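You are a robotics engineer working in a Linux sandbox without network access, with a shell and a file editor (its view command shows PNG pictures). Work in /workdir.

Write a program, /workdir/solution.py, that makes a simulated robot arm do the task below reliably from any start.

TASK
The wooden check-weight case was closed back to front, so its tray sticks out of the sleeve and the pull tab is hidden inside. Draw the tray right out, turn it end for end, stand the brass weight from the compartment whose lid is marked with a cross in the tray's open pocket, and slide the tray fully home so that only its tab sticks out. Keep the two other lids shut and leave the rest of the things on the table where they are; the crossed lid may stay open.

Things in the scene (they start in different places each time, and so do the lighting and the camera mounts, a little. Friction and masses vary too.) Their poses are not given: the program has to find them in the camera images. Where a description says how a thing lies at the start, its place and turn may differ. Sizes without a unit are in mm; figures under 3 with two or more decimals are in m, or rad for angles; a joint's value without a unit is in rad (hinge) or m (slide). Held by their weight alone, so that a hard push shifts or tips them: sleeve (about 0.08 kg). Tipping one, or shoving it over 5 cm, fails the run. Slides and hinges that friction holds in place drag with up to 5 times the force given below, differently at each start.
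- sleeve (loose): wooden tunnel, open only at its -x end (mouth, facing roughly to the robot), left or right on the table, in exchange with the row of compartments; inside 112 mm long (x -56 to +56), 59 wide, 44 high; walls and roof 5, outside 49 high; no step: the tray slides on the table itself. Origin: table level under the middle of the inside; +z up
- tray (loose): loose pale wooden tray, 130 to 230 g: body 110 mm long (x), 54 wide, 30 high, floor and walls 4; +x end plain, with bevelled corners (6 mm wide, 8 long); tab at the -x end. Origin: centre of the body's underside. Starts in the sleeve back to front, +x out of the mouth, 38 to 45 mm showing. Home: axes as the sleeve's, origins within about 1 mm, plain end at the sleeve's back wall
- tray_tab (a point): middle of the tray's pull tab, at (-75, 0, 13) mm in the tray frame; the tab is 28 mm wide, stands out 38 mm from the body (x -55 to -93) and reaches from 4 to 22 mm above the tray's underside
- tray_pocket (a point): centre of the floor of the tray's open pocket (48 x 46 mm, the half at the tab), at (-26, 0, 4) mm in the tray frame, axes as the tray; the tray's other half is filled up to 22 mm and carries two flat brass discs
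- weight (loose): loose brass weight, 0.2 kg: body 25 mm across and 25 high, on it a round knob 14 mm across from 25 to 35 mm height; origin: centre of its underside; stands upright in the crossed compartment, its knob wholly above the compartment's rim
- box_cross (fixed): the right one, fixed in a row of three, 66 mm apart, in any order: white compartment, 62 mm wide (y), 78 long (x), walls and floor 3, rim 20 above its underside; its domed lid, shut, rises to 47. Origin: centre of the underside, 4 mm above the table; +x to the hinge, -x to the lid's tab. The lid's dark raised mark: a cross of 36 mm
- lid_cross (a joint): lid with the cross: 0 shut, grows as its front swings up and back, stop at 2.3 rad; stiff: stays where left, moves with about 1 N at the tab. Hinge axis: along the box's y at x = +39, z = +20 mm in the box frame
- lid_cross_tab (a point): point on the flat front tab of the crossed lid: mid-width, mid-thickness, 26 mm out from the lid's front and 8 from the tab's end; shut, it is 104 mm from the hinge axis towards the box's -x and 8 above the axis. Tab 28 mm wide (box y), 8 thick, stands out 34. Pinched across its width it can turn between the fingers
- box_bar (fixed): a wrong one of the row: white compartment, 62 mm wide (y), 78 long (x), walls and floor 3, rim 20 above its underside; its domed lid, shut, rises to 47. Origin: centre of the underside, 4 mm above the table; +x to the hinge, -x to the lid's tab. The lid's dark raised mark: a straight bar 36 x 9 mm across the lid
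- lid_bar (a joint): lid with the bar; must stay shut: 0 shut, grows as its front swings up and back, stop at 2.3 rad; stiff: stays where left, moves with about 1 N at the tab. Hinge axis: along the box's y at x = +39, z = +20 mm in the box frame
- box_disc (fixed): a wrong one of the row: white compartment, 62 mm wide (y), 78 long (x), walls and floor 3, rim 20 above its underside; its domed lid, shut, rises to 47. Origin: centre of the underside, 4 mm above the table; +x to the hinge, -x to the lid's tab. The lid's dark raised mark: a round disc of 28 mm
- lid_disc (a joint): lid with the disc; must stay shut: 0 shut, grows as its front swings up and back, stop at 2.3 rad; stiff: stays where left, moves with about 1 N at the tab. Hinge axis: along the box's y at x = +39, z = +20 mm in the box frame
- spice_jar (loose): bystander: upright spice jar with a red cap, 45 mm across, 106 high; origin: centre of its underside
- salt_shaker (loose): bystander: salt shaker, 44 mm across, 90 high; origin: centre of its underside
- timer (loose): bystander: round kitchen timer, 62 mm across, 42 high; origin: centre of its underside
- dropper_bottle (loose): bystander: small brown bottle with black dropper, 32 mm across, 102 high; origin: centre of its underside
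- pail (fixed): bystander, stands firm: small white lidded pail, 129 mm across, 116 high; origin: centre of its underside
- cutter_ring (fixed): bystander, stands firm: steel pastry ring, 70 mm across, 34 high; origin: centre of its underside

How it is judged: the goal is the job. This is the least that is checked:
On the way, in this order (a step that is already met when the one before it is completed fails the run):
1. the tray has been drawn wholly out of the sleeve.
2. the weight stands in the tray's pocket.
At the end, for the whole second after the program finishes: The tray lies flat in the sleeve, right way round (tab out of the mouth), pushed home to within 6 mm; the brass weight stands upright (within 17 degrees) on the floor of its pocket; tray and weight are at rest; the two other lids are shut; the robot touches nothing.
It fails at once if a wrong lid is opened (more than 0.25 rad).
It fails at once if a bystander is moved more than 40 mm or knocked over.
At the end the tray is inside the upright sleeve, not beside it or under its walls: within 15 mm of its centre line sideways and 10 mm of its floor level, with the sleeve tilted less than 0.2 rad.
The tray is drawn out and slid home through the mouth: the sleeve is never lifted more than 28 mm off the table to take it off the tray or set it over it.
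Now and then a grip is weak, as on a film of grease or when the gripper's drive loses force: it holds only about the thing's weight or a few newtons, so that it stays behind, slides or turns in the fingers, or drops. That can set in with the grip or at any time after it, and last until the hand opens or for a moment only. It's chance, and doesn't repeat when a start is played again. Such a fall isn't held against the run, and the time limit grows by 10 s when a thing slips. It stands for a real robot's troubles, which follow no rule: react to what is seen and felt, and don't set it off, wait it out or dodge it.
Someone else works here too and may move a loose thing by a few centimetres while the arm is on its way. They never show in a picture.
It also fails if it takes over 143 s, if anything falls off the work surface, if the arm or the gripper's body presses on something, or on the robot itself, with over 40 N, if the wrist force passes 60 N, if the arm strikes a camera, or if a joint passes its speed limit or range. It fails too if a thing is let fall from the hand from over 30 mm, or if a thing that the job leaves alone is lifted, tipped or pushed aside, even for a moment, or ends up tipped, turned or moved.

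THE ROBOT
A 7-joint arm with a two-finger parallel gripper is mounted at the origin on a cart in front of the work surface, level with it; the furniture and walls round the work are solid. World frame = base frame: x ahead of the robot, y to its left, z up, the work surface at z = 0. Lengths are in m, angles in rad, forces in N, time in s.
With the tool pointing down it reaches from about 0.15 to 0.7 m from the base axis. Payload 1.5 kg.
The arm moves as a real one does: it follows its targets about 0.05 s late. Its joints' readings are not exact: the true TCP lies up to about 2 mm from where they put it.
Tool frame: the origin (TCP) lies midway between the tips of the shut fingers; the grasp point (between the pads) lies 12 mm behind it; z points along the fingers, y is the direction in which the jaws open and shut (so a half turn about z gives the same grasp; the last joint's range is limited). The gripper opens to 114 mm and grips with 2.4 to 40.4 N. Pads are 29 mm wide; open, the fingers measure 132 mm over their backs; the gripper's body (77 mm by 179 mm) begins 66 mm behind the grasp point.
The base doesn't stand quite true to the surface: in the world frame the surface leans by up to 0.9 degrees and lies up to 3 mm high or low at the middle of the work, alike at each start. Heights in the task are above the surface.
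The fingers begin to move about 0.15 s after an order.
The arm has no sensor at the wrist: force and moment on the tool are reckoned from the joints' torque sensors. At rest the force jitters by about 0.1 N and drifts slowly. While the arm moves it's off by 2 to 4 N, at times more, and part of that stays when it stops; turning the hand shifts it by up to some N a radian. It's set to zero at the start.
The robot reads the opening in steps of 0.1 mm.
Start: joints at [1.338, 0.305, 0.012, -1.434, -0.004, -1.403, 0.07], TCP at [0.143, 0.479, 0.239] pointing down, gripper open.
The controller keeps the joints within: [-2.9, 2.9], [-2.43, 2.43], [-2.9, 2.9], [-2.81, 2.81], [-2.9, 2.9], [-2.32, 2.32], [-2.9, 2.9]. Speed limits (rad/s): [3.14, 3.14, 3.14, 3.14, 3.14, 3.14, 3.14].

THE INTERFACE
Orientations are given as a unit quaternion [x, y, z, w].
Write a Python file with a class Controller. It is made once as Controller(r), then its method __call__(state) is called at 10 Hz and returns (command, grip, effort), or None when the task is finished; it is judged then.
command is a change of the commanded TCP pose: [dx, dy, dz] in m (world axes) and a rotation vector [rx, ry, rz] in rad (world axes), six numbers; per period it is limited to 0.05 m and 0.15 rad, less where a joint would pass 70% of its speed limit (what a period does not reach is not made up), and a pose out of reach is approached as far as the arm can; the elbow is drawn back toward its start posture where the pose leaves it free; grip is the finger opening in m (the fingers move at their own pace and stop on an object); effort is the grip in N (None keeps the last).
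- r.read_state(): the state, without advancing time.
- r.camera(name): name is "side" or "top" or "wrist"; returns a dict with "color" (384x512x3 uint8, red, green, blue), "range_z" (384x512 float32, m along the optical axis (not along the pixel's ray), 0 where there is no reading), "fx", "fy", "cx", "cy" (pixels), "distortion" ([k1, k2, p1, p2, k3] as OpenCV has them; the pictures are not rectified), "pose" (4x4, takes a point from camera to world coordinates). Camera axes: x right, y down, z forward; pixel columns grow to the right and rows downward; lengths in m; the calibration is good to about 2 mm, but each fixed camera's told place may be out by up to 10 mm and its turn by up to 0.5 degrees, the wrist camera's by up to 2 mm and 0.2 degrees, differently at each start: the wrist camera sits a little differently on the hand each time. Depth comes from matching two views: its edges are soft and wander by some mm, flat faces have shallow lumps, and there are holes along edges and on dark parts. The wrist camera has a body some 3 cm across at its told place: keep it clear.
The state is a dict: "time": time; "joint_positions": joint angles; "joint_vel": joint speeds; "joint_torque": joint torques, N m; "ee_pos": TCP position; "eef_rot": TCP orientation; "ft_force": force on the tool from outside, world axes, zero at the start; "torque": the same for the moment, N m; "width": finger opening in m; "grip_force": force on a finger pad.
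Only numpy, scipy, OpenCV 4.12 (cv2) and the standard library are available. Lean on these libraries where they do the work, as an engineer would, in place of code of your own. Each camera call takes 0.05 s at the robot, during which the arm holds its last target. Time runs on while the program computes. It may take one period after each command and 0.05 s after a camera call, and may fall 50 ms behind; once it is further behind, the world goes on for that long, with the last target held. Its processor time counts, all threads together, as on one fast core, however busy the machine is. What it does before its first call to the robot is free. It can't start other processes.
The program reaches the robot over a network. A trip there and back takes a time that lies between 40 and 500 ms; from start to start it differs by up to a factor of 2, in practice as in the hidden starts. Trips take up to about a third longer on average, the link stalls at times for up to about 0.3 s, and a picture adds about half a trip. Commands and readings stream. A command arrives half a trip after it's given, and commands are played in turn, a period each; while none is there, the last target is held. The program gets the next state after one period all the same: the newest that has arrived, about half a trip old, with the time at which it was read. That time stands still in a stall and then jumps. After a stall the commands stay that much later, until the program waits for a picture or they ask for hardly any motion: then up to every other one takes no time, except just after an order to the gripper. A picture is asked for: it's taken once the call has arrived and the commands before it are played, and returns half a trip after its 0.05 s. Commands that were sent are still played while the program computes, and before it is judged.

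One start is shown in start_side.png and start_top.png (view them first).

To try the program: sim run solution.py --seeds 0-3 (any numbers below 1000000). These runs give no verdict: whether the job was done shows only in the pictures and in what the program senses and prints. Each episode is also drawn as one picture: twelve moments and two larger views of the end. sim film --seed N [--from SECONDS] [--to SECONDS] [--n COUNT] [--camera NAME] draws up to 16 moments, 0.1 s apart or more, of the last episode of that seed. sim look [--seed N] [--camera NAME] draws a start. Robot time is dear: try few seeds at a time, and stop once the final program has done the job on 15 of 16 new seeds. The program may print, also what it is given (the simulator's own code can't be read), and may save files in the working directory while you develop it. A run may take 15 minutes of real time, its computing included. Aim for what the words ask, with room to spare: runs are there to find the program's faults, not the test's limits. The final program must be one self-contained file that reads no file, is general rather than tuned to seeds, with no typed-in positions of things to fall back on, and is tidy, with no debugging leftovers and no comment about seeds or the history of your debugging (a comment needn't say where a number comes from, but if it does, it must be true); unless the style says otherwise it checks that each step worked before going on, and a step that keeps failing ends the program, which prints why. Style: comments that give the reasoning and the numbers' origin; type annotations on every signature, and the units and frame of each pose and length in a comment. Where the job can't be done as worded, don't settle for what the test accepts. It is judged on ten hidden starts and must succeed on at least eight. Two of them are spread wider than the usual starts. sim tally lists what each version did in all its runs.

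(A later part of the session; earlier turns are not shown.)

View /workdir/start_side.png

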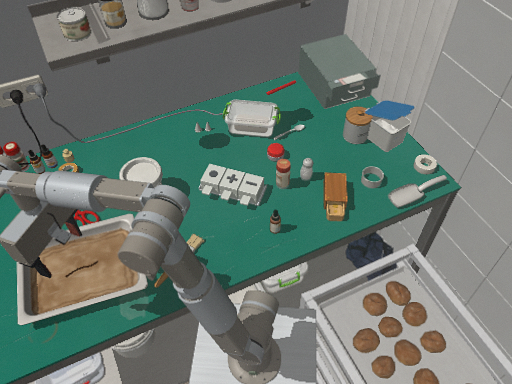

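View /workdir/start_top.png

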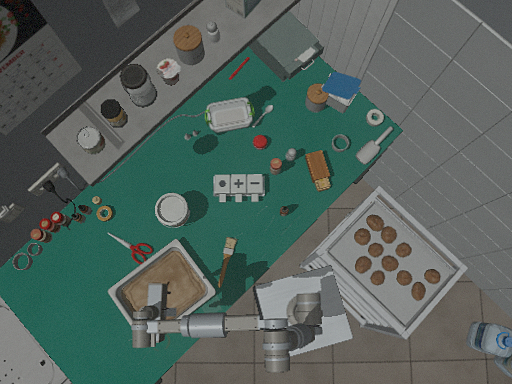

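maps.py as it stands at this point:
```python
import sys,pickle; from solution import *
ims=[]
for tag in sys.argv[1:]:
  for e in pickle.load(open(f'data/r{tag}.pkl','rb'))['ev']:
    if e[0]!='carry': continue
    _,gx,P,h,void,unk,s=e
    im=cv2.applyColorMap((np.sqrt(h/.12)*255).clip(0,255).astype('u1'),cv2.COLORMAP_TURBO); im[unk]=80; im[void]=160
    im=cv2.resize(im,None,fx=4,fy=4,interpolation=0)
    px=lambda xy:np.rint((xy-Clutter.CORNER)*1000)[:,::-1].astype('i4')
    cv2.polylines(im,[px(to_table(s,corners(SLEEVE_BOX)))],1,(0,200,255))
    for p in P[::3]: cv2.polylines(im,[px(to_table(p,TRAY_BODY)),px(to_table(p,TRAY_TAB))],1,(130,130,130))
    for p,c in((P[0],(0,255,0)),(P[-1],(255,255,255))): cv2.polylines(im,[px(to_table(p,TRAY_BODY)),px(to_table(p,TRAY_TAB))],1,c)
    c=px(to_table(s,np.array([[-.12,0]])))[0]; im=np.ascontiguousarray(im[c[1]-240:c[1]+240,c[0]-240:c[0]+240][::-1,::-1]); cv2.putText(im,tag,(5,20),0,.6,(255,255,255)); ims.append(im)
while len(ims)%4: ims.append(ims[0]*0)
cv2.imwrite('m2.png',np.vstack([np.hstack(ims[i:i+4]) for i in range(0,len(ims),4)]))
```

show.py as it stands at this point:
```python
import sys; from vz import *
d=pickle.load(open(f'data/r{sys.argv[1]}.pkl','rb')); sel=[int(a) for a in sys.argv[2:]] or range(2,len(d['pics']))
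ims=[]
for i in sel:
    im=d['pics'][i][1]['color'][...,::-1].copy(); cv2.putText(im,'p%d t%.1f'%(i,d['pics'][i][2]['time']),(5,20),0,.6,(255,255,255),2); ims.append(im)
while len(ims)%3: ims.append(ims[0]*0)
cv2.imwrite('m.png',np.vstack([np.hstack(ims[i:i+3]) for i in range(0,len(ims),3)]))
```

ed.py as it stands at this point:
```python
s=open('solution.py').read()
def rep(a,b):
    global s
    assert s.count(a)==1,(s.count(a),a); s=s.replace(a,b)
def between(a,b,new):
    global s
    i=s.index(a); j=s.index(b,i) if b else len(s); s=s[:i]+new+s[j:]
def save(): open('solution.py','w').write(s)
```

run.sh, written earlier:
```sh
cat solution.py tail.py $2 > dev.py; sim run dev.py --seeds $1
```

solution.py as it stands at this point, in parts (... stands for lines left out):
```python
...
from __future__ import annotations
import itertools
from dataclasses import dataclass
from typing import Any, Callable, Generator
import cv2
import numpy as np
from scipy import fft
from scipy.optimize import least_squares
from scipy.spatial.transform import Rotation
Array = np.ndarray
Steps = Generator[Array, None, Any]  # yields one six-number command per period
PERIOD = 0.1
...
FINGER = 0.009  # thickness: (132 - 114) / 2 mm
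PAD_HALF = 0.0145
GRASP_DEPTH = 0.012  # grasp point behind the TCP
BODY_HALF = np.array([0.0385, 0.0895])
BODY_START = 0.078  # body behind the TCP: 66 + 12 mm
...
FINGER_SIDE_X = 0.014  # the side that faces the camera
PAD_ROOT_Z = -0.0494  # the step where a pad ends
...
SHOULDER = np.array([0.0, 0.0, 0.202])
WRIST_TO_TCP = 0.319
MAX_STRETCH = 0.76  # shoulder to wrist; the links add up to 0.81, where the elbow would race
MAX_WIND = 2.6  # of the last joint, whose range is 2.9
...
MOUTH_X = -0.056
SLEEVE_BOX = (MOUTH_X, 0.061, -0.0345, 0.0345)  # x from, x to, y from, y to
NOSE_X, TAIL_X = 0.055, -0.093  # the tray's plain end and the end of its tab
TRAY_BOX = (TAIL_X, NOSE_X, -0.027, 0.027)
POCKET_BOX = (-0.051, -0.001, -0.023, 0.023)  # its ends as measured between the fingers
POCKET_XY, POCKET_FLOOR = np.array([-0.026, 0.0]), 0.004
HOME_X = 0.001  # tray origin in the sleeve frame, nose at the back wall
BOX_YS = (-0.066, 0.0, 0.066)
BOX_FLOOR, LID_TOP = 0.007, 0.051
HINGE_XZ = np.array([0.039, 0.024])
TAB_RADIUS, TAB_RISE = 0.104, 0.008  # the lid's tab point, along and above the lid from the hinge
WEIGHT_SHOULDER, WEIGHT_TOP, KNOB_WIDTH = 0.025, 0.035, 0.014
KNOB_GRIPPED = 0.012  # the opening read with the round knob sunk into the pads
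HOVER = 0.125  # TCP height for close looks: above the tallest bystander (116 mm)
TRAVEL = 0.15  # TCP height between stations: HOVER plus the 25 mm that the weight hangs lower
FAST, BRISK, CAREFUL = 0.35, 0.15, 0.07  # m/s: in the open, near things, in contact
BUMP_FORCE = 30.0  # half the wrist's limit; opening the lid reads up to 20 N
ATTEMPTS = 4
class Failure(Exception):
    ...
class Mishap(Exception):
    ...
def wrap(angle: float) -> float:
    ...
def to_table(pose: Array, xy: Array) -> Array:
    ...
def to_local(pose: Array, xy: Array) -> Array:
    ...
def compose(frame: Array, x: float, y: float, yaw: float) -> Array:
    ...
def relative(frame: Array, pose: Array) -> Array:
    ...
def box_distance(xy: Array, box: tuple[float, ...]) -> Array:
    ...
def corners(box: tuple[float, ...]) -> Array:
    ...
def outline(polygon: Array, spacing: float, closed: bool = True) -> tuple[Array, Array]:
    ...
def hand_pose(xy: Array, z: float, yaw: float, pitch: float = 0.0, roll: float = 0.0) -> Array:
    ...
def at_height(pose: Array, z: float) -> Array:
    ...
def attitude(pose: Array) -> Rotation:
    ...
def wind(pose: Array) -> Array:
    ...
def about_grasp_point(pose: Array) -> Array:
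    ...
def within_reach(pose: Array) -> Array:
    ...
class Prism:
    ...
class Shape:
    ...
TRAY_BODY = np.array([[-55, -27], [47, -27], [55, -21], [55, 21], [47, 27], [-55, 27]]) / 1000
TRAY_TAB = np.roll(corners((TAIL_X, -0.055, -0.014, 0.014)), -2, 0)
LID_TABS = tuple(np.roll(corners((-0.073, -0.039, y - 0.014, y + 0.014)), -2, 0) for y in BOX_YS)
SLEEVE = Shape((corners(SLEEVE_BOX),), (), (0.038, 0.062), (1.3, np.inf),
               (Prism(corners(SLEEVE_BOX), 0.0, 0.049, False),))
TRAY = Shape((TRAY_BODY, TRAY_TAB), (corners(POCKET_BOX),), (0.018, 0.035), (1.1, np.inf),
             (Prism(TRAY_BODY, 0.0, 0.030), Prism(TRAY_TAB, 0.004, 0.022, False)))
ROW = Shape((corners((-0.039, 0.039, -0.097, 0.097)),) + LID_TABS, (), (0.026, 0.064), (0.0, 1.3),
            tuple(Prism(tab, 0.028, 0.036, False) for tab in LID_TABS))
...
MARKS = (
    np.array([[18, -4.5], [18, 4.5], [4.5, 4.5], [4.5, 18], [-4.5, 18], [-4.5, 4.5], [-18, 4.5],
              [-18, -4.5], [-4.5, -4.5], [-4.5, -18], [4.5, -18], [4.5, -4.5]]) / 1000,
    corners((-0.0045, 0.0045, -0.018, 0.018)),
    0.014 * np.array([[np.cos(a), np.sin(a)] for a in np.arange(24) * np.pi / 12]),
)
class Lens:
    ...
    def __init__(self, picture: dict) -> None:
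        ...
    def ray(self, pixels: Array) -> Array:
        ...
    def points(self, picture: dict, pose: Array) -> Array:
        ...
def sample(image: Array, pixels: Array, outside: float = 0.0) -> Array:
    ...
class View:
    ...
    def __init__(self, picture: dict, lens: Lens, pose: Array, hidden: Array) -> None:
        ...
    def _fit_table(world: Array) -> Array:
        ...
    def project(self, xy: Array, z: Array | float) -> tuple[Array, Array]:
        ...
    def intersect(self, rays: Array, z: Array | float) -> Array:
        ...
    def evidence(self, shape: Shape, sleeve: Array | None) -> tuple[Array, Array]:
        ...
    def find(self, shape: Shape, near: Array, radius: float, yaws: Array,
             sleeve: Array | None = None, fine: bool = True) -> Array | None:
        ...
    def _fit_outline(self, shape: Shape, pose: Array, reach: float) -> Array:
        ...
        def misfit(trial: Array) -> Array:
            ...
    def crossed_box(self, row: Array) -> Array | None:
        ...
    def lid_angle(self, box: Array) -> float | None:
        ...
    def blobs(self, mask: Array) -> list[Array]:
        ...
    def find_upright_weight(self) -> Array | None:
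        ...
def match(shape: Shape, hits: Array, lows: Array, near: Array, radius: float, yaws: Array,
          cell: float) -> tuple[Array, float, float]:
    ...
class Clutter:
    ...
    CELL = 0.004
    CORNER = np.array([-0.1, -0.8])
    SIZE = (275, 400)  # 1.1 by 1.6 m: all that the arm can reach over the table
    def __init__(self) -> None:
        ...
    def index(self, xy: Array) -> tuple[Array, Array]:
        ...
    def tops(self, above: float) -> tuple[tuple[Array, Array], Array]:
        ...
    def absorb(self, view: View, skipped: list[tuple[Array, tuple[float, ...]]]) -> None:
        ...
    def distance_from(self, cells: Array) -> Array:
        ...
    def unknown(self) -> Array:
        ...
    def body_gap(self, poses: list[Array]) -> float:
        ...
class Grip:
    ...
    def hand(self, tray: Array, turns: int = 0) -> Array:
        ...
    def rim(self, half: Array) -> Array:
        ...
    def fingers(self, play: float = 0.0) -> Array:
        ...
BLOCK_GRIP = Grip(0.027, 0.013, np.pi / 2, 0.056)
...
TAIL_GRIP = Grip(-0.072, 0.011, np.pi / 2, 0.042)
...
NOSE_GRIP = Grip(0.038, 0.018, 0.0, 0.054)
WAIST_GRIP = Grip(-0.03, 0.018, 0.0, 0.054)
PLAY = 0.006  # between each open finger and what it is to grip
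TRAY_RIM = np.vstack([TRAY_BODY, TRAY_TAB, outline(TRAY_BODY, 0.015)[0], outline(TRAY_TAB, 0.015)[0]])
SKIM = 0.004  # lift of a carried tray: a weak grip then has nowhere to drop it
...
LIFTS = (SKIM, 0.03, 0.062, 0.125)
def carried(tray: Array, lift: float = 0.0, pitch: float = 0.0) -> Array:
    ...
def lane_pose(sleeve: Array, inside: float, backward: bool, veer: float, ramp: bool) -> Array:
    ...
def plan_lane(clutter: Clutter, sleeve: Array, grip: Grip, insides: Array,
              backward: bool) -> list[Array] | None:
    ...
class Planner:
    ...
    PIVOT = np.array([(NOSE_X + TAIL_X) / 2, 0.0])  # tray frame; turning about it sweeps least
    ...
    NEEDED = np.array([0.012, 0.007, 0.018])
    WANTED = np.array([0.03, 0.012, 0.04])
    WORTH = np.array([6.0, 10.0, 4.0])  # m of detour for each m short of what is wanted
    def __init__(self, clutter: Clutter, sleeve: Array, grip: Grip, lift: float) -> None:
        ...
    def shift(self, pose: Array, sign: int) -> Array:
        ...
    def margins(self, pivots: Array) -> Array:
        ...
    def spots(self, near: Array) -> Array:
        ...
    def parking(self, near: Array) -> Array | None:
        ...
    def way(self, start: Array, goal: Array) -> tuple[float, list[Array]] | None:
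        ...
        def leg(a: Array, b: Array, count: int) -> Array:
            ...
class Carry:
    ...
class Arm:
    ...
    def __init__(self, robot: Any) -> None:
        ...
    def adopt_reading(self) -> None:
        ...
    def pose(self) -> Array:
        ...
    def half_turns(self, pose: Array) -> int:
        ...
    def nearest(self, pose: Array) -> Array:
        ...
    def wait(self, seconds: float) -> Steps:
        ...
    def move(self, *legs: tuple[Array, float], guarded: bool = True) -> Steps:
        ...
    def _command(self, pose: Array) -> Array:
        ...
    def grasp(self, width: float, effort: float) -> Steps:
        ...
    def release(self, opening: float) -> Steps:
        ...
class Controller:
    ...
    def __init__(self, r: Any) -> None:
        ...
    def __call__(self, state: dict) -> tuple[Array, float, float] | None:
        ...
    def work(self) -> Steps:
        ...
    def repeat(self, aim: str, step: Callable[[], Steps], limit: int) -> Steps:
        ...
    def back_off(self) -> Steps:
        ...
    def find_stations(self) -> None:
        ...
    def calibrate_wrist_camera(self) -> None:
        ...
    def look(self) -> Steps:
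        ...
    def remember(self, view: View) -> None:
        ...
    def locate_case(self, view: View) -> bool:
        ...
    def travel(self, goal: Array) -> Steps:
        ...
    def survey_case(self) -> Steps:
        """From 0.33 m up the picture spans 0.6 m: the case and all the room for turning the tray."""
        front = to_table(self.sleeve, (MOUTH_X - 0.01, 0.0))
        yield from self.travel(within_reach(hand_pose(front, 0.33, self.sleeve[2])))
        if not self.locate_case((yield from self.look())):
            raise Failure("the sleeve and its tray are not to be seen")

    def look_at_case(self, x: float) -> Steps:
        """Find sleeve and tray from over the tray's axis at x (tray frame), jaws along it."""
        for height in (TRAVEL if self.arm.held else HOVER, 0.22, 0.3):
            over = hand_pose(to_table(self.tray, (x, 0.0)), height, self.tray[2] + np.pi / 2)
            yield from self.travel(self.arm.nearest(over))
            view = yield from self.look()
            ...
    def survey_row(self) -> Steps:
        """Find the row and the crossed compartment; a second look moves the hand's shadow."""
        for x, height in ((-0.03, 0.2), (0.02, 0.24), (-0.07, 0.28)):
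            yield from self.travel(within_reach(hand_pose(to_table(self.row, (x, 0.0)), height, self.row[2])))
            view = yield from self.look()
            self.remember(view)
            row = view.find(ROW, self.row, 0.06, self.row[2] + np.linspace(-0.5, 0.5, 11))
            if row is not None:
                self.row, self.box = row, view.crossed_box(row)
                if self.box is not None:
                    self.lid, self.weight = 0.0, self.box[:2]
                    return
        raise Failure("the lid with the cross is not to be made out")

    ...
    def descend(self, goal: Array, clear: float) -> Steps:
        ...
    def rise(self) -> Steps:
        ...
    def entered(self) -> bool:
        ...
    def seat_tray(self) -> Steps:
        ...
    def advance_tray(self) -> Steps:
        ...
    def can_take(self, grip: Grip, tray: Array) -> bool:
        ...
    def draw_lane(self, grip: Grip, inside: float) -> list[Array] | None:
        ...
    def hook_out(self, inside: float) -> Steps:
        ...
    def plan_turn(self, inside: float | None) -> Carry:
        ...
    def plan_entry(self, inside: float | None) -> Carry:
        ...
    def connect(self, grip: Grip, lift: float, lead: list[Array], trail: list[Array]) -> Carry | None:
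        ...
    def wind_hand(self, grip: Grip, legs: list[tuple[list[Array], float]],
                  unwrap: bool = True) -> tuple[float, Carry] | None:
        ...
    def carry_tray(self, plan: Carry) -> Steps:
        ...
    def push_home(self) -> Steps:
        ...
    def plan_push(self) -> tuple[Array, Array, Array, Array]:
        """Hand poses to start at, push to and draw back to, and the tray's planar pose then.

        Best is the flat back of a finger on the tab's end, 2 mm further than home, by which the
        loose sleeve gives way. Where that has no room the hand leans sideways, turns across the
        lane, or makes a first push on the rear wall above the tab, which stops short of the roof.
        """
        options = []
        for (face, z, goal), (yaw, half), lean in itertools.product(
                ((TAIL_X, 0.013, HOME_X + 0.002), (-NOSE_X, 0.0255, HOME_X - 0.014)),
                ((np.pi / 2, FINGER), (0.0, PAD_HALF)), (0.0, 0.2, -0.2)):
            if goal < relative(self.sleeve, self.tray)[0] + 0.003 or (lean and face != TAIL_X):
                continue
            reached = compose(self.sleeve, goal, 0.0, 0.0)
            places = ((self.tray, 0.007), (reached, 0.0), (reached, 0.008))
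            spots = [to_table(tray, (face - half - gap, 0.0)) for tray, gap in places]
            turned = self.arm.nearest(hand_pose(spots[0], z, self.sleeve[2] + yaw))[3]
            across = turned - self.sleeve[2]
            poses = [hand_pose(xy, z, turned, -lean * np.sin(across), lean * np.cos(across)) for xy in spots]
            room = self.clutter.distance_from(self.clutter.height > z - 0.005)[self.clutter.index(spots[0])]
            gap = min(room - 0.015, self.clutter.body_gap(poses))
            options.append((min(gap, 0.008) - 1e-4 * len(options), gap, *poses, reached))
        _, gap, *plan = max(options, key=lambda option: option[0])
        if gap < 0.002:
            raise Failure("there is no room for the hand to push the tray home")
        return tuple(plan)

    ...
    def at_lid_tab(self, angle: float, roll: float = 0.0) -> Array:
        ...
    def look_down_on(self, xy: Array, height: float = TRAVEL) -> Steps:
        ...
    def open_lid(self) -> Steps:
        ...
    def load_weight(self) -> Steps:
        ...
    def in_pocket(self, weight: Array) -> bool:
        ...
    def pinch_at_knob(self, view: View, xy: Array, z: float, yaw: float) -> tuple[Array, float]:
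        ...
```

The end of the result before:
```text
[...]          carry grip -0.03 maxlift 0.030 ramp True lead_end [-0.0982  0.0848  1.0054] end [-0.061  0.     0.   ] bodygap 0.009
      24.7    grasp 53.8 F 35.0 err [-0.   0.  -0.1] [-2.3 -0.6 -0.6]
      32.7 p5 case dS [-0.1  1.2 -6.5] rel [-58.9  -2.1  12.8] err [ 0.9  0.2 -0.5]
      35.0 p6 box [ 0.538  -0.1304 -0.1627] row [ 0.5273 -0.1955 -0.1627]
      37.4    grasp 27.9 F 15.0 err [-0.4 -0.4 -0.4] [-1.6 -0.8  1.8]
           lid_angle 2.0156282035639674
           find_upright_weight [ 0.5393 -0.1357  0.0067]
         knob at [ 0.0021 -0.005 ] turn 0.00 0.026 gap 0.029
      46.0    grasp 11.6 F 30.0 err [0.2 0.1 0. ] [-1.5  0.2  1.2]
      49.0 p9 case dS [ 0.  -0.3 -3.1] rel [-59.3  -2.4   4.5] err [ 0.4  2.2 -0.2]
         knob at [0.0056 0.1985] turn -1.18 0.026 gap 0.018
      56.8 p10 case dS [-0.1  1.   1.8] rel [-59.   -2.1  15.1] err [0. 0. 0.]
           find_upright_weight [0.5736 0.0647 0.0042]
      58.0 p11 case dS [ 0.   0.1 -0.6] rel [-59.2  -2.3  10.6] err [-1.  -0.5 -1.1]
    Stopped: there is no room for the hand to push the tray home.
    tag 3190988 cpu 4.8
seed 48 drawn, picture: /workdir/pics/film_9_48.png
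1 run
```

```bash
cd /workdir; python3 maps.py 2596106 2904978 3190988; python3 show.py 3190988 2 3 4 5 9 11
```

View /workdir/m2.png

View /workdir/m.png

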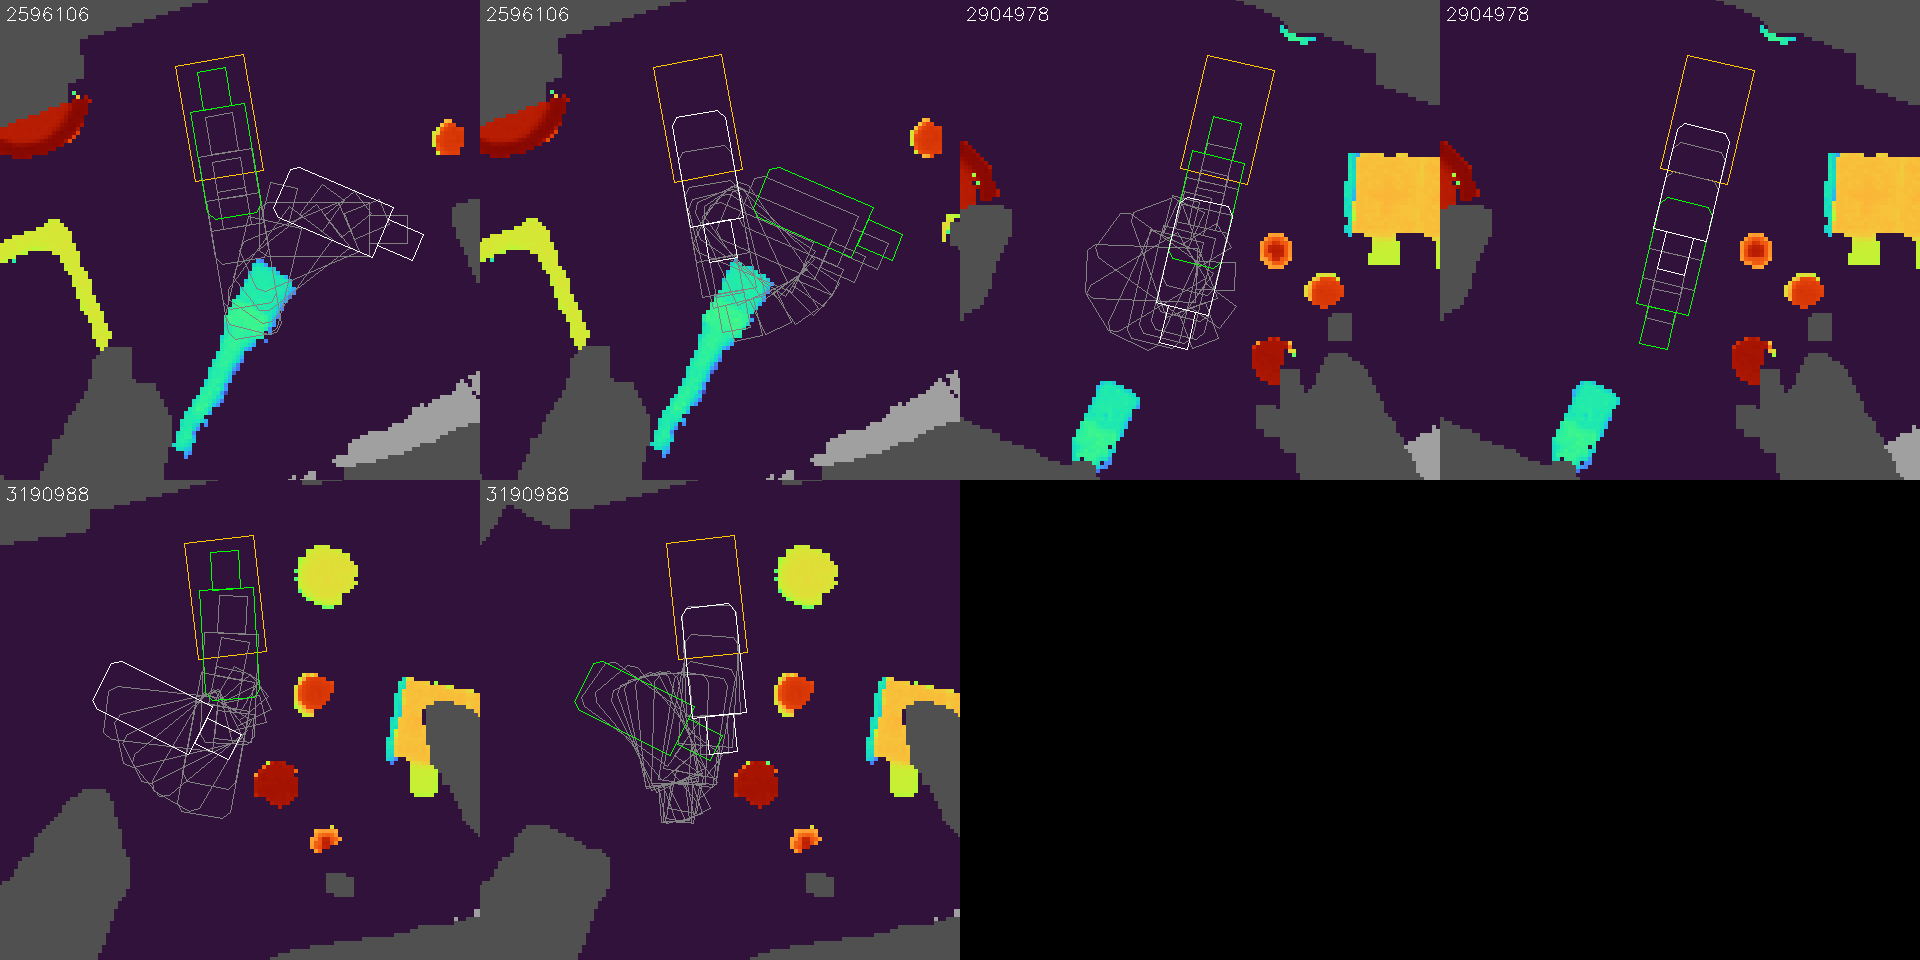

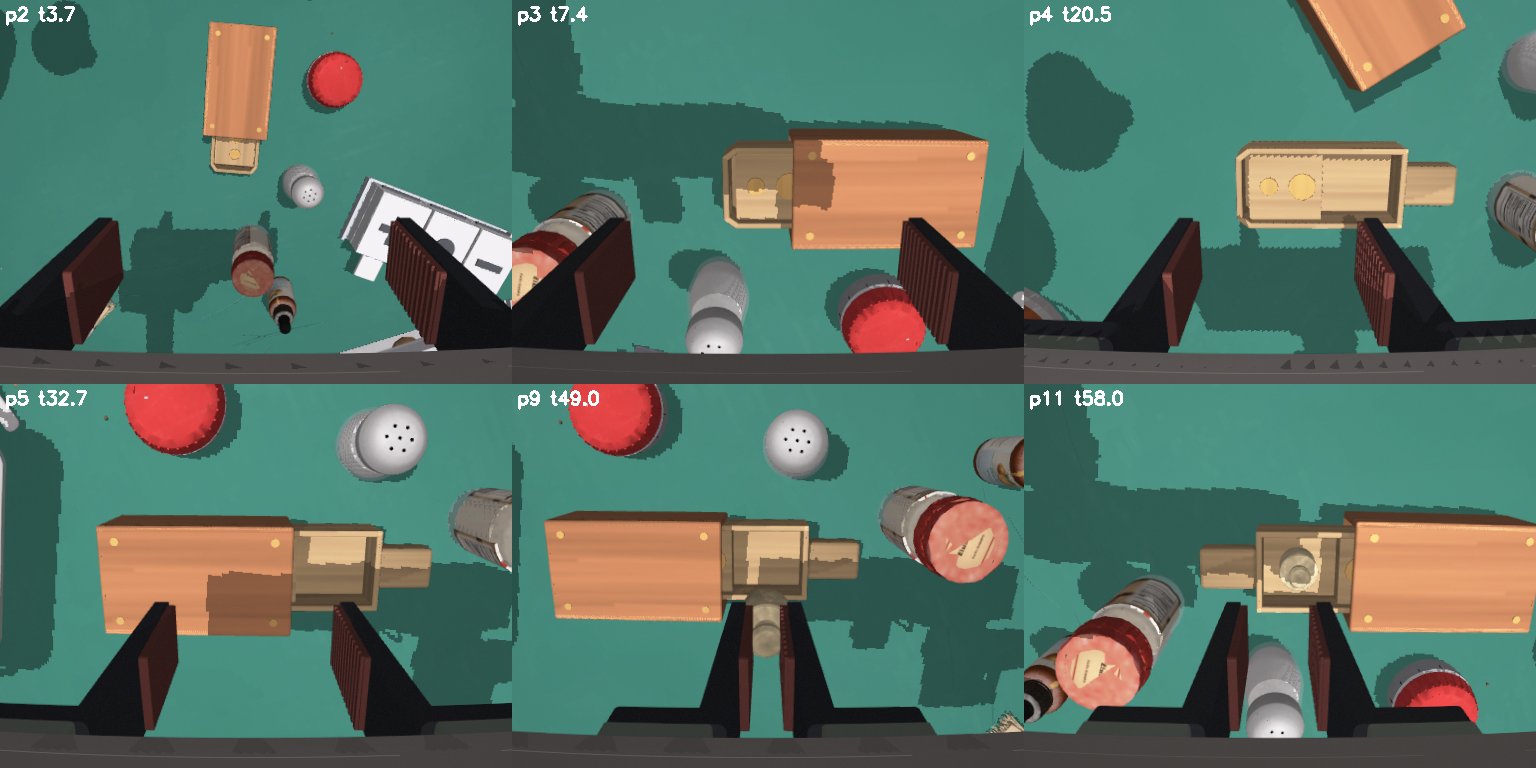

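```bash
cd /workdir; python3 - <<'E'
from ed import *
between("        for (face, z, goal), (yaw, half), lean in","            reached = compose(self.sleeve, goal",'''        for (face, low, goal, leans), (yaw, half, wide) in itertools.product(
                ((TAIL_X, 0.011, HOME_X + 0.002, (0.0, 0.2, -0.2, 0.45, -0.45)),
                 (-NOSE_X, 0.025, HOME_X - 0.014, (0.0, 0.2, -0.2))),
                ((np.pi / 2, FINGER, PAD_HALF), (0.0, PAD_HALF, FINGER))):
            if goal < relative(self.sleeve, self.tray)[0] + 0.003:
                continue
''')
between("            turned = self.arm.nearest(hand_pose(spots[0], z","        _, gap, *plan",'''            turned = self.arm.nearest(hand_pose(spots[0], low, self.sleeve[2] + yaw))[3]
            across = turned - self.sleeve[2]
            room = self.clutter.distance_from(self.clutter.height > low - 0.004)[self.clutter.index(spots[0])]
            for lean in leans:
                z = low + 0.7 * wide * abs(lean)  # a leaning fingertip dips one corner
                poses = [hand_pose(xy, z, turned, -lean * np.sin(across), lean * np.cos(across)) for xy in spots]
                gap = min(room - PAD_HALF, self.clutter.body_gap(poses))
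                options.append((min(gap, 0.009) - 1e-4 * len(options), gap, *poses, reached))
''')
rep('''            raise Failure("the sleeve and its tray are not to be seen")
''','''            raise Failure("the sleeve and its tray are not to be seen")
        # A second picture from further out shows what the fingers hid in the first.
        front = to_table(self.sleeve, (MOUTH_X - 0.15, 0.0))
        yield from self.travel(within_reach(hand_pose(front, 0.3, self.sleeve[2])))
        view = yield from self.look()
        if not self.locate_case(view):
            self.remember(view)
''')
rep("((-0.03, 0.2), (0.02, 0.24), (-0.07, 0.28))","((-0.03, 0.23), (0.02, 0.19), (-0.07, 0.28))")
save()
E
sh run.sh 2-7 > o1.txt; sh run.sh 48 >> o1.txt; cat o1.txt
```

```text
seed 2: ran (70.58 s, 1.02 s of it while the program computed)
  peaks (forces smoothed over 0.04 s; joint_speed as a share of its limit): {'wrist_N': 12.64, 'joint_speed': 0.42}
  printed:
    calib [-1.8255  0.1632  0.5961] top [ 0.612  0.204 -0.2  ] [ 0.496 -0.08   0.   ]
       5.2 p2 case dS [ -8.   -3.5 -47.2] rel [  -40.7     0.3 -3140.2] err [0. 0. 0.]
       7.0 p3 NOCASE dS [0. 0. 0.] rel [  -40.7     0.3 -3140.2] err [0.7 0.2 0.3]
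       9.4 p4 case dS [-0.3  0.6  4.5] rel [ -40.3    0.1 3135.3] err [ 0.8  0.7 -0.7]
      15.3 p5 case dS [-0.  -0.4 -5.5] rel [ -91.1    2.7 3130.3] err [0.1 0.7 0.4]
         carry grip 0.027 maxlift 0.030 ramp False lead_end [-0.163   0.     -3.1416] end [-0.137  0.     0.   ] bodygap 0.012
      19.2    grasp 55.8 F 35.0 err [ 0.1  0.1 -0.3] [-2.3  2.1  1.1]
      28.2 p6 case dS [ 0.  -0.9 19.7] rel [-138.6    4.7  -14.3] err [0.4 0.3 0.9]
         carry grip -0.072 maxlift 0.004 ramp False lead_end [-0.061 -0.     0.   ] end [-0.061 -0.     0.   ] bodygap 0.029
      31.6    grasp 41.8 F 35.0 err [-0.5 -0.4 -0.5] [ 0.9  0.1 -1.9]
      36.8 p7 case dS [ 0.1  0.4 -3.4] rel [-59.4   1.   -7.4] err [-0.3  1.   0. ]
      39.4 p8 box [ 0.4858 -0.0772 -0.0556] row [ 0.4858 -0.0772 -0.0556]
      41.9    grasp 27.9 F 15.0 err [-0.3 -0.3 -1.3] [-0.6 -2.6 -2.3]
           lid_angle 2.03715311390748
           find_upright_weight [ 0.4828 -0.0744  0.0067]
         knob at [-0.0032  0.0026] turn 0.00 0.026 gap 0.043
      51.3    grasp 11.7 F 30.0 err [ 0.3  0.3 -0. ] [-0.9  0.6 -0.8]
      54.8 p11 case dS [-0.1 -0.2  2. ] rel [-59.8   1.1   2.7] err [-0.8  2.8  0. ]
         knob at [0.0174 0.3009] turn -6.28 0.026 gap 0.035
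      59.4 p12 case dS [-0.1  0.   2.4] rel [-59.5   1.6   4.7] err [ 0.2  0.1 -0.3]
           find_upright_weight [0.518  0.2227 0.0034]
      60.8 p13 case dS [-0.1  0.1  1.8] rel [-59.5   1.3 -13.3] err [0.5 0.3 0.8]
         push [ 0.011   1.5708 -0.      0.    ] gap 0.031
      69.0 p14 case dS [ 1.2 -0.2  3.2] rel [  2.6  -0.1 -13.6] err [0.  1.6 0. ]
    Done: the tray is home with the weight in its pocket.
    tag 3590600 cpu 7.2
seed 3: ran (69.95 s, 0.65 s of it while the program computed)
  peaks (forces smoothed over 0.04 s; joint_speed as a share of its limit): {'wrist_N': 10.66, 'joint_speed': 0.44}
  printed:
    calib [-0.3086 -0.2726  0.0202] top [ 0.604 -0.168  0.2  ] [ 0.572  0.104 -0.2  ]
       6.1 p2 case dS [   6.5   20.3 -149.2] rel [ -45.1   -0.3 3133.5] err [0. 0. 0.]
       7.9 p3 NOCASE dS [0. 0. 0.] rel [ -45.1   -0.3 3133.5] err [ 1.5  0.1 -0.2]
      10.4 p4 case dS [ 0.1 -1.3 -5.5] rel [  -44.8    -0.2 -3138.5] err [-0.2 -0.  -0. ]
      16.2 p5 case dS [-0.   0.   4.9] rel [ -90.    -0.2 3141.3] err [0.5 1.4 0.1]
         carry grip 0.027 maxlift 0.004 ramp False lead_end [-0.163   0.     -3.1416] end [-0.137 -0.     0.   ] bodygap 0.031
      19.6    grasp 55.8 F 35.0 err [ 0.2  0.  -0.2] [-0.2 -1.4 -2.2]
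      27.6 p6 case dS [ 0.   0.4 -2.2] rel [-137.2   -0.4    2.8] err [ 0.1 -0.1  0.1]
         carry grip -0.072 maxlift 0.004 ramp False lead_end [-0.061 -0.     0.   ] end [-0.061 -0.     0.   ] bodygap 0.041
      31.0    grasp 41.8 F 35.0 err [-0.5  0.2 -1.3] [-0.3 -2.  -1.5]
      36.1 p7 case dS [ 0.4 -0.1  2.2] rel [-60.5   0.1   2.1] err [-0.1  0.5  0. ]
      38.6 p8 box [ 0.5526  0.0497 -0.2679] row [ 0.5701  0.1133 -0.2679]
      41.2    grasp 27.9 F 15.0 err [-1.2  0.4 -0.7] [-1.1 -1.1 -3. ]
           lid_angle 2.0266511350379885
           find_upright_weight [0.5517 0.054  0.0067]
         knob at [-0.002   0.0039] turn -0.39 0.026 gap 0.018
      50.8    grasp 11.5 F 30.0 err [-0.1  0.  -0.6] [-0.1 -1.6 -1.1]
      54.0 p11 case dS [ 0.   0.  -1.4] rel [-60.9   0.1   2.3] err [ 1.3  0.  -0.4]
         knob at [ 0.022  -0.2031] turn -3.14 0.026 gap 0.041
      58.6 p12 case dS [-0.  -0.1 -1.4] rel [-60.8  -0.2  -3.8] err [ 0.2 -0.   0. ]
           find_upright_weight [ 0.5189 -0.1524  0.0042]
      60.1 p13 case dS [-0.1 -0.1  1.1] rel [-60.8  -0.1  -2.5] err [ 0.1 -0.1  0. ]
         push [ 0.011  -1.5708  0.      0.    ] gap 0.041
      68.3 p14 case dS [ 1.7  0.1 -0.8] rel [ 1.7 -0.4 -5.9] err [ 0.2 -0.3  0. ]
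    Done: the tray is home with the weight in its pocket.
    tag 3563932 cpu 5.2
seed 4: ran (80.91 s, 1.09 s of it while the program computed)
  peaks (forces smoothed over 0.04 s; joint_speed as a share of its limit): {'wrist_N': 7.45, 'joint_speed': 0.56}
  printed:
    calib [-0.1393 -0.294   2.3167] top [ 0.528  0.156 -0.2  ] [ 0.588 -0.164 -0.2  ]
       5.3 p2 case dS [  7.5   3.2 -48.9] rel [ -42.1    0.9 3138.9] err [0. 0. 0.]
       7.1 p3 NOCASE dS [0. 0. 0.] rel [ -42.1    0.9 3138.9] err [ 0.5 -0.1  0.6]
       9.7 p4 case dS [ 0.3  0.1 -5.2] rel [  -41.7     0.7 -3139.4] err [-0.4  0.8 -0.4]
      15.6 p5 case dS [ 0. -0.  6.] rel [ -90.     2.8 3138. ] err [0.9 0.8 0.3]
         carry grip 0.027 maxlift 0.030 ramp True lead_end [-0.163   0.     -3.1416] end [-0.1149 -0.0872  0.    ] bodygap 0.040
      19.1    grasp 55.8 F 35.0 err [ 0.1 -0.  -0.1] [0.3 0.9 0.7]
      27.8 p6 case dS [-0.4 -1.  26.5] rel [-117.4  -83.5  -21.4] err [0.2 0.1 0.1]
         carry grip -0.03 maxlift 0.030 ramp True lead_end [-0.1174 -0.0835 -0.0214] end [-0.061  0.     0.   ] bodygap 0.041
      32.2    grasp 53.8 F 35.0 err [-0.9 -0.2 -0.5] [ 0.2  2.1 -0.1]
      40.0 p7 case dS [ 0.1 -0.7  0.5] rel [-59.6   0.7   7.2] err [ 0.4  0.2 -0.8]
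      42.9 p8 box [ 0.6105 -0.0948 -0.184 ] row [ 0.5984 -0.1596 -0.184 ]
      45.6    grasp 28.4 F 15.0 err [ 0.  -0.1 -0.1] [1.4 3.2 1.2]
           lid_angle 2.0036234805459796
           find_upright_weight [ 0.6096 -0.0895  0.0066]
         knob at [-0.0018  0.005 ] turn -0.39 0.026 gap 0.029
      55.3    grasp 11.6 F 30.0 err [-0.2 -0.1 -0.8] [1.6 5.2 1.4]
      59.0 p11 case dS [ 0.  -0.2 -2.7] rel [-60.    0.5   8.6] err [-0.4  1.   0. ]
         knob at [-0.2054  0.2362] turn -3.14 0.026 gap 0.084
      63.7 p12 case dS [ 0.1  0.  -1. ] rel [-59.7   0.2   2.4] err [-0.1 -0.1 -0.4]
           find_upright_weight [0.4511 0.1741 0.004 ]
      65.1 p13 case dS [-0.  -0.1  1. ] rel [-59.8   0.4   1.3] err [-0.  -0.1  0.2]
         push [ 0.025  -1.5708  0.      0.    ] gap 0.079
      72.4 p14 case dS [ 0.   0.1 -1.2] rel [-12.7  -0.1 -10. ] err [-0.2  0.3  0.1]
         push [ 0.011  -1.5708  0.      0.    ] gap 0.090
      79.3 p15 case dS [ 1.6  0.  -3.8] rel [ 1.9 -0.3  3.7] err [-0.   0.5 -0.1]
    Done: the tray is home with the weight in its pocket.
    tag 3603612 cpu 7.7
seed 5: ran (40.31 s, 0.53 s of it while the program computed)
  peaks (forces smoothed over 0.04 s; joint_speed as a share of its limit): {'wrist_N': 5.07, 'joint_speed': 0.63}
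  printed:
    calib [1.384  0.1808 0.9855] top [ 0.484 -0.164 -0.2  ] [0.588 0.268 0.   ]
       5.1 p2 case dS [-4.7  1.4 69.9] rel [ -38.     0.4 3137.7] err [0. 0. 0.]
       6.7 p3 NOCASE dS [0. 0. 0.] rel [ -38.     0.4 3137.7] err [ 0.5 -0.   0.4]
       8.9 p4 case dS [ 0.1 -0.5 -3.9] rel [ -37.6    0.3 3140.8] err [ 0.   0.3 -1.2]
      14.6 p5 case dS [ 0.  -0.2  4.8] rel [ -89.2   -0.4 3137.5] err [0.5 0.1 0.3]
         carry grip 0.027 maxlift 0.004 ramp False lead_end [-0.163   0.     -3.1416] end [-0.1299  0.0614  0.    ] bodygap 0.024
      17.8    grasp 55.8 F 35.0 err [ 0.1  0.1 -0. ] [-0.7 -0.7 -0.1]
      25.6 p6 case dS [ 0.   0.2 -2.9] rel [-130.5   60.9    2.4] err [ 0.3 -0.1  0.2]
         carry grip -0.03 maxlift 0.004 ramp False lead_end [-0.1305  0.0609  0.0024] end [-0.061 -0.     0.   ] bodygap 0.057
      29.7    grasp 53.8 F 35.0 err [-0.2 -0.1 -0.1] [ 1.5 -2.4  0.4]
      36.3 p7 case dS [ 0.2 -0.1 -0.9] rel [-58.9   0.3  11.6] err [-0.1 -0.1 -0. ]
      38.8 p8 box [ 0.5946  0.3335 -0.1079] row [ 0.5875  0.2678 -0.1079]
    Stopped: a bystander leaves the hand no room at the crossed lid.
    tag 3444491 cpu 3.9
seed 6: ran (70.48 s, 0.6 s of it while the program computed)
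  peaks (forces smoothed over 0.04 s; joint_speed as a share of its limit): {'wrist_N': 10.48, 'joint_speed': 0.52}
  printed:
    calib [-0.6798  0.4455 -0.3743] top [ 0.64  0.1  -0.2 ] [ 0.5   -0.152  0.   ]
       5.6 p2 case dS [ -2.9   6.8 125.6] rel [ -45.5   -0.8 3121.6] err [0. 0. 0.]
       7.4 p3 NOCASE dS [0. 0. 0.] rel [ -45.5   -0.8 3121.6] err [0.  0.2 0.8]
       9.9 p4 case dS [ 0.4 -0.8 -2.2] rel [ -45.3   -0.8 3127.2] err [-0.1  0.4  0.2]
      15.8 p5 case dS [-0.  0.  4.] rel [ -90.5    2.5 3134.2] err [-0.4 -0.1  0. ]
         carry grip 0.027 maxlift 0.004 ramp False lead_end [-0.163  -0.     -3.1416] end [-0.137  0.     0.   ] bodygap 0.028
      19.2    grasp 55.8 F 35.0 err [-0.1 -0.1 -0.1] [0.1 0.9 0.9]
      27.5 p6 case dS [-0.   0.3 -0.7] rel [-137.2   -0.8    4.1] err [ 0.  -0.   0.1]
         carry grip -0.072 maxlift 0.004 ramp False lead_end [-0.061 -0.     0.   ] end [-0.061 -0.     0.   ] bodygap 0.036
      30.9    grasp 41.8 F 35.0 err [-0.3 -0.2 -1.1] [-1.9 -3.4  1.8]
      36.1 p7 case dS [ 0.3 -0.   3.2] rel [-60.8   1.    5.1] err [-0.9  1.   0. ]
      39.0 p8 box [ 0.4971 -0.1421  0.0521] row [ 0.4971 -0.1421  0.0521]
      41.5    grasp 27.9 F 15.0 err [-1.1 -0.7 -0.6] [ 0.2 -2.5 -1.8]
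           lid_angle 2.0390914989493374
           find_upright_weight [ 0.4905 -0.1384  0.0066]
         knob at [-0.0064  0.004 ] turn 0.00 0.026 gap 0.046
      51.0    grasp 11.4 F 30.0 err [-0.2 -0.1 -0.2] [ 1.4 -1.7 -0.4]
      54.3 p11 case dS [-0.3 -0.5  0.6] rel [-61.2   1.   -5.1] err [-0.7  3.1  0.1]
         knob at [0.0679 0.2523] turn 0.00 0.026 gap 0.027
      59.0 p12 case dS [0.  0.1 0.4] rel [-61.    1.1   4. ] err [-0.   0.1 -0.2]
           find_upright_weight [0.5501 0.1137 0.0039]
      60.4 p13 case dS [-0.  -0.  -0.6] rel [-61.1   1.1   1.9] err [-0.2  0.5  0.9]
         push [ 0.011   1.5708 -0.      0.    ] gap 0.027
      68.9 p14 case dS [ 1.5 -0.1  3.7] rel [ 1.5  0.8 -0.6] err [-0.1  0.9 -0. ]
    Done: the tray is home with the weight in its pocket.
    tag 3739856 cpu 5.2
seed 7: ran (72.26 s, 0.6 s of it while the program computed)
  peaks (forces smoothed over 0.04 s; joint_speed as a share of its limit): {'wrist_N': 12.53, 'joint_speed': 0.45}
  printed:
    calib [-0.4666 -0.8167  0.2612] top [ 0.576 -0.252 -0.2  ] [0.668 0.108 0.   ]
       6.2 p2 case dS [-8.9 -0.1 36.1] rel [ -42.5   -0.3 3133.1] err [0. 0. 0.]
       8.0 p3 NOCASE dS [0. 0. 0.] rel [ -42.5   -0.3 3133.1] err [ 0.8  0.4 -0.3]
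      10.5 p4 case dS [ 0.9 -0.6 -2.5] rel [ -42.2   -0.3 3139.5] err [-0.2  0.   0. ]
      16.5 p5 case dS [-0.   0.   5.3] rel [ -89.4    0.5 3139.2] err [0.6 1.2 0.2]
         carry grip 0.027 maxlift 0.004 ramp False lead_end [-0.163  -0.     -3.1416] end [-0.137  0.     0.   ] bodygap 0.039
      19.9    grasp 55.8 F 35.0 err [ 0.1  0.  -0.2] [-0.1 -0.1 -0.4]
      27.9 p6 case dS [-0.   0.9 -4.4] rel [-137.6   -1.2    7.2] err [ 0.1 -0.1  0.1]
         carry grip -0.072 maxlift 0.004 ramp False lead_end [-0.061  0.     0.   ] end [-0.061  0.     0.   ] bodygap 0.138
      31.3    grasp 41.8 F 35.0 err [-0.3  0.2 -1.2] [-1.9 -1.3  0.1]
      36.4 p7 case dS [-0.1 -0.3  3.1] rel [-60.1   0.5   7.7] err [-0.1  0.1  0. ]
      40.4 p8 box [0.6653 0.0463 0.1003] row [0.6587 0.1119 0.1003]
      43.0    grasp 28.0 F 15.0 err [-1.5 -0.  -0.9] [-1.4 -1.8 -1.3]
           lid_angle 2.0163544509771376
           find_upright_weight [0.6625 0.0508 0.0066]
         knob at [-0.0023  0.0048] turn 0.00 0.026 gap 0.041
      52.4    grasp 11.6 F 30.0 err [ 0.1 -0.3  0. ] [-1.6 -1.6  1.7]
      56.1 p11 case dS [ 0.1 -0.6  0.1] rel [-60.6   0.3  -5.3] err [0.7 0.3 0.7]
         knob at [-0.21   -0.2631] turn 0.00 0.026 gap 0.122
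      60.9 p12 case dS [0.1 0.1 2.4] rel [-60.4   0.7   2.5] err [-0.1 -0.4 -0.1]
           find_upright_weight [ 0.481  -0.2356  0.0042]
      62.4 p13 case dS [-0.   0.1 -1.9] rel [-60.5   0.4   0.2] err [ 0.2 -0.8  0.7]
         push [ 0.011   1.5708 -0.      0.    ] gap 0.119
      70.7 p14 case dS [ 1.7 -0.4  4.9] rel [1.9 0.8 1.4] err [ 0.3 -0.7  0. ]
    Done: the tray is home with the weight in its pocket.
    tag 3871089 cpu 5.2
seed 2 drawn, picture: /workdir/pics/film_15_2.png
seed 3 drawn, picture: /workdir/pics/film_15_3.png
seed 4 drawn, picture: /workdir/pics/film_15_4.png
seed 5 drawn, picture: /workdir/pics/film_15_5.png
seed 6 drawn, picture: /workdir/pics/film_15_6.png
seed 7 drawn, picture: /workdir/pics/film_15_7.png
6 run
seed 48: ran (59.47 s, 0.57 s of it while the program computed)
  peaks (forces smoothed over 0.04 s; joint_speed as a share of its limit): {'wrist_N': 12.87, 'joint_speed': 0.48}
  printed:
    calib [ 1.1272 -1.523   1.3164] top [0.668 0.06  0.2  ] [ 0.532 -0.208 -0.2  ]
       4.9 p2 case dS [ -3.5  16.5 -83.3] rel [  -44.5    -0.7 -3140. ] err [0. 0. 0.]
       6.6 p3 NOCASE dS [0. 0. 0.] rel [  -44.5    -0.7 -3140. ] err [0.7 0.9 0.6]
       8.8 p4 case dS [-0.9 -0.7  2.2] rel [ -44.3   -0.8 3137.5] err [ 0.4  0.1 -1.2]
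         carry grip 0.038 maxlift 0.030 ramp True lead_end [-0.1582  0.0316  2.8416] end [-0.0965  0.0858  1.    ] bodygap 0.009
      13.1    grasp 53.8 F 35.0 err [-1.2 -0.1 -0.8] [-1.6 -1.1 -1.4]
      22.0 p5 case dS [ -0.   -0.9 -20.6] rel [ -99.4   82.4 1021.1] err [-1.   1.2  0.8]
         carry grip -0.03 maxlift 0.030 ramp True lead_end [-0.0994  0.0824  1.0211] end [-0.061  0.     0.   ] bodygap 0.008
      26.2    grasp 53.8 F 35.0 err [-0.2  0.  -0.1] [-2.1 -0.5 -0.3]
      35.4 p6 case dS [ 0.4  2.1 -7.8] rel [-60.7  -1.8  10.5] err [0. 0. 0.]
      37.9 p7 box [ 0.5382 -0.1303 -0.1638] row [ 0.5274 -0.1954 -0.1638]
      40.3    grasp 27.9 F 15.0 err [-0.1 -0.6 -1.2] [-1.7 -0.1  1.2]
           lid_angle 2.0096859904546576
           find_upright_weight [ 0.5393 -0.136   0.0068]
         knob at [ 0.002  -0.0054] turn 0.00 0.026 gap 0.030
      49.1    grasp 11.6 F 30.0 err [ 0.  -1.5  0. ] [-2.9 -0.   0. ]
      52.0 p10 case dS [-0.1 -1.1  0.9] rel [-61.2  -1.9   3.5] err [ 0.3 -0.5  0.7]
         knob at [0.0037 0.1985] turn -3.53 0.026 gap 0.009
      56.8 p11 case dS [ 0.  -0.  -2.4] rel [-61.   -2.2   1.2] err [ 0.1 -1.6  0.2]
           find_upright_weight [0.5734 0.0631 0.0041]
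      58.0 p12 case dS [ 0.  -0.   2.2] rel [-61.1  -2.1  -0.5] err [-0.2 -1.5  0.2]
    Stopped: there is no room for the hand to push the tray home.
    tag 4190337 cpu 5.0
seed 48 drawn, picture: /workdir/pics/film_16_48.png
1 run
```

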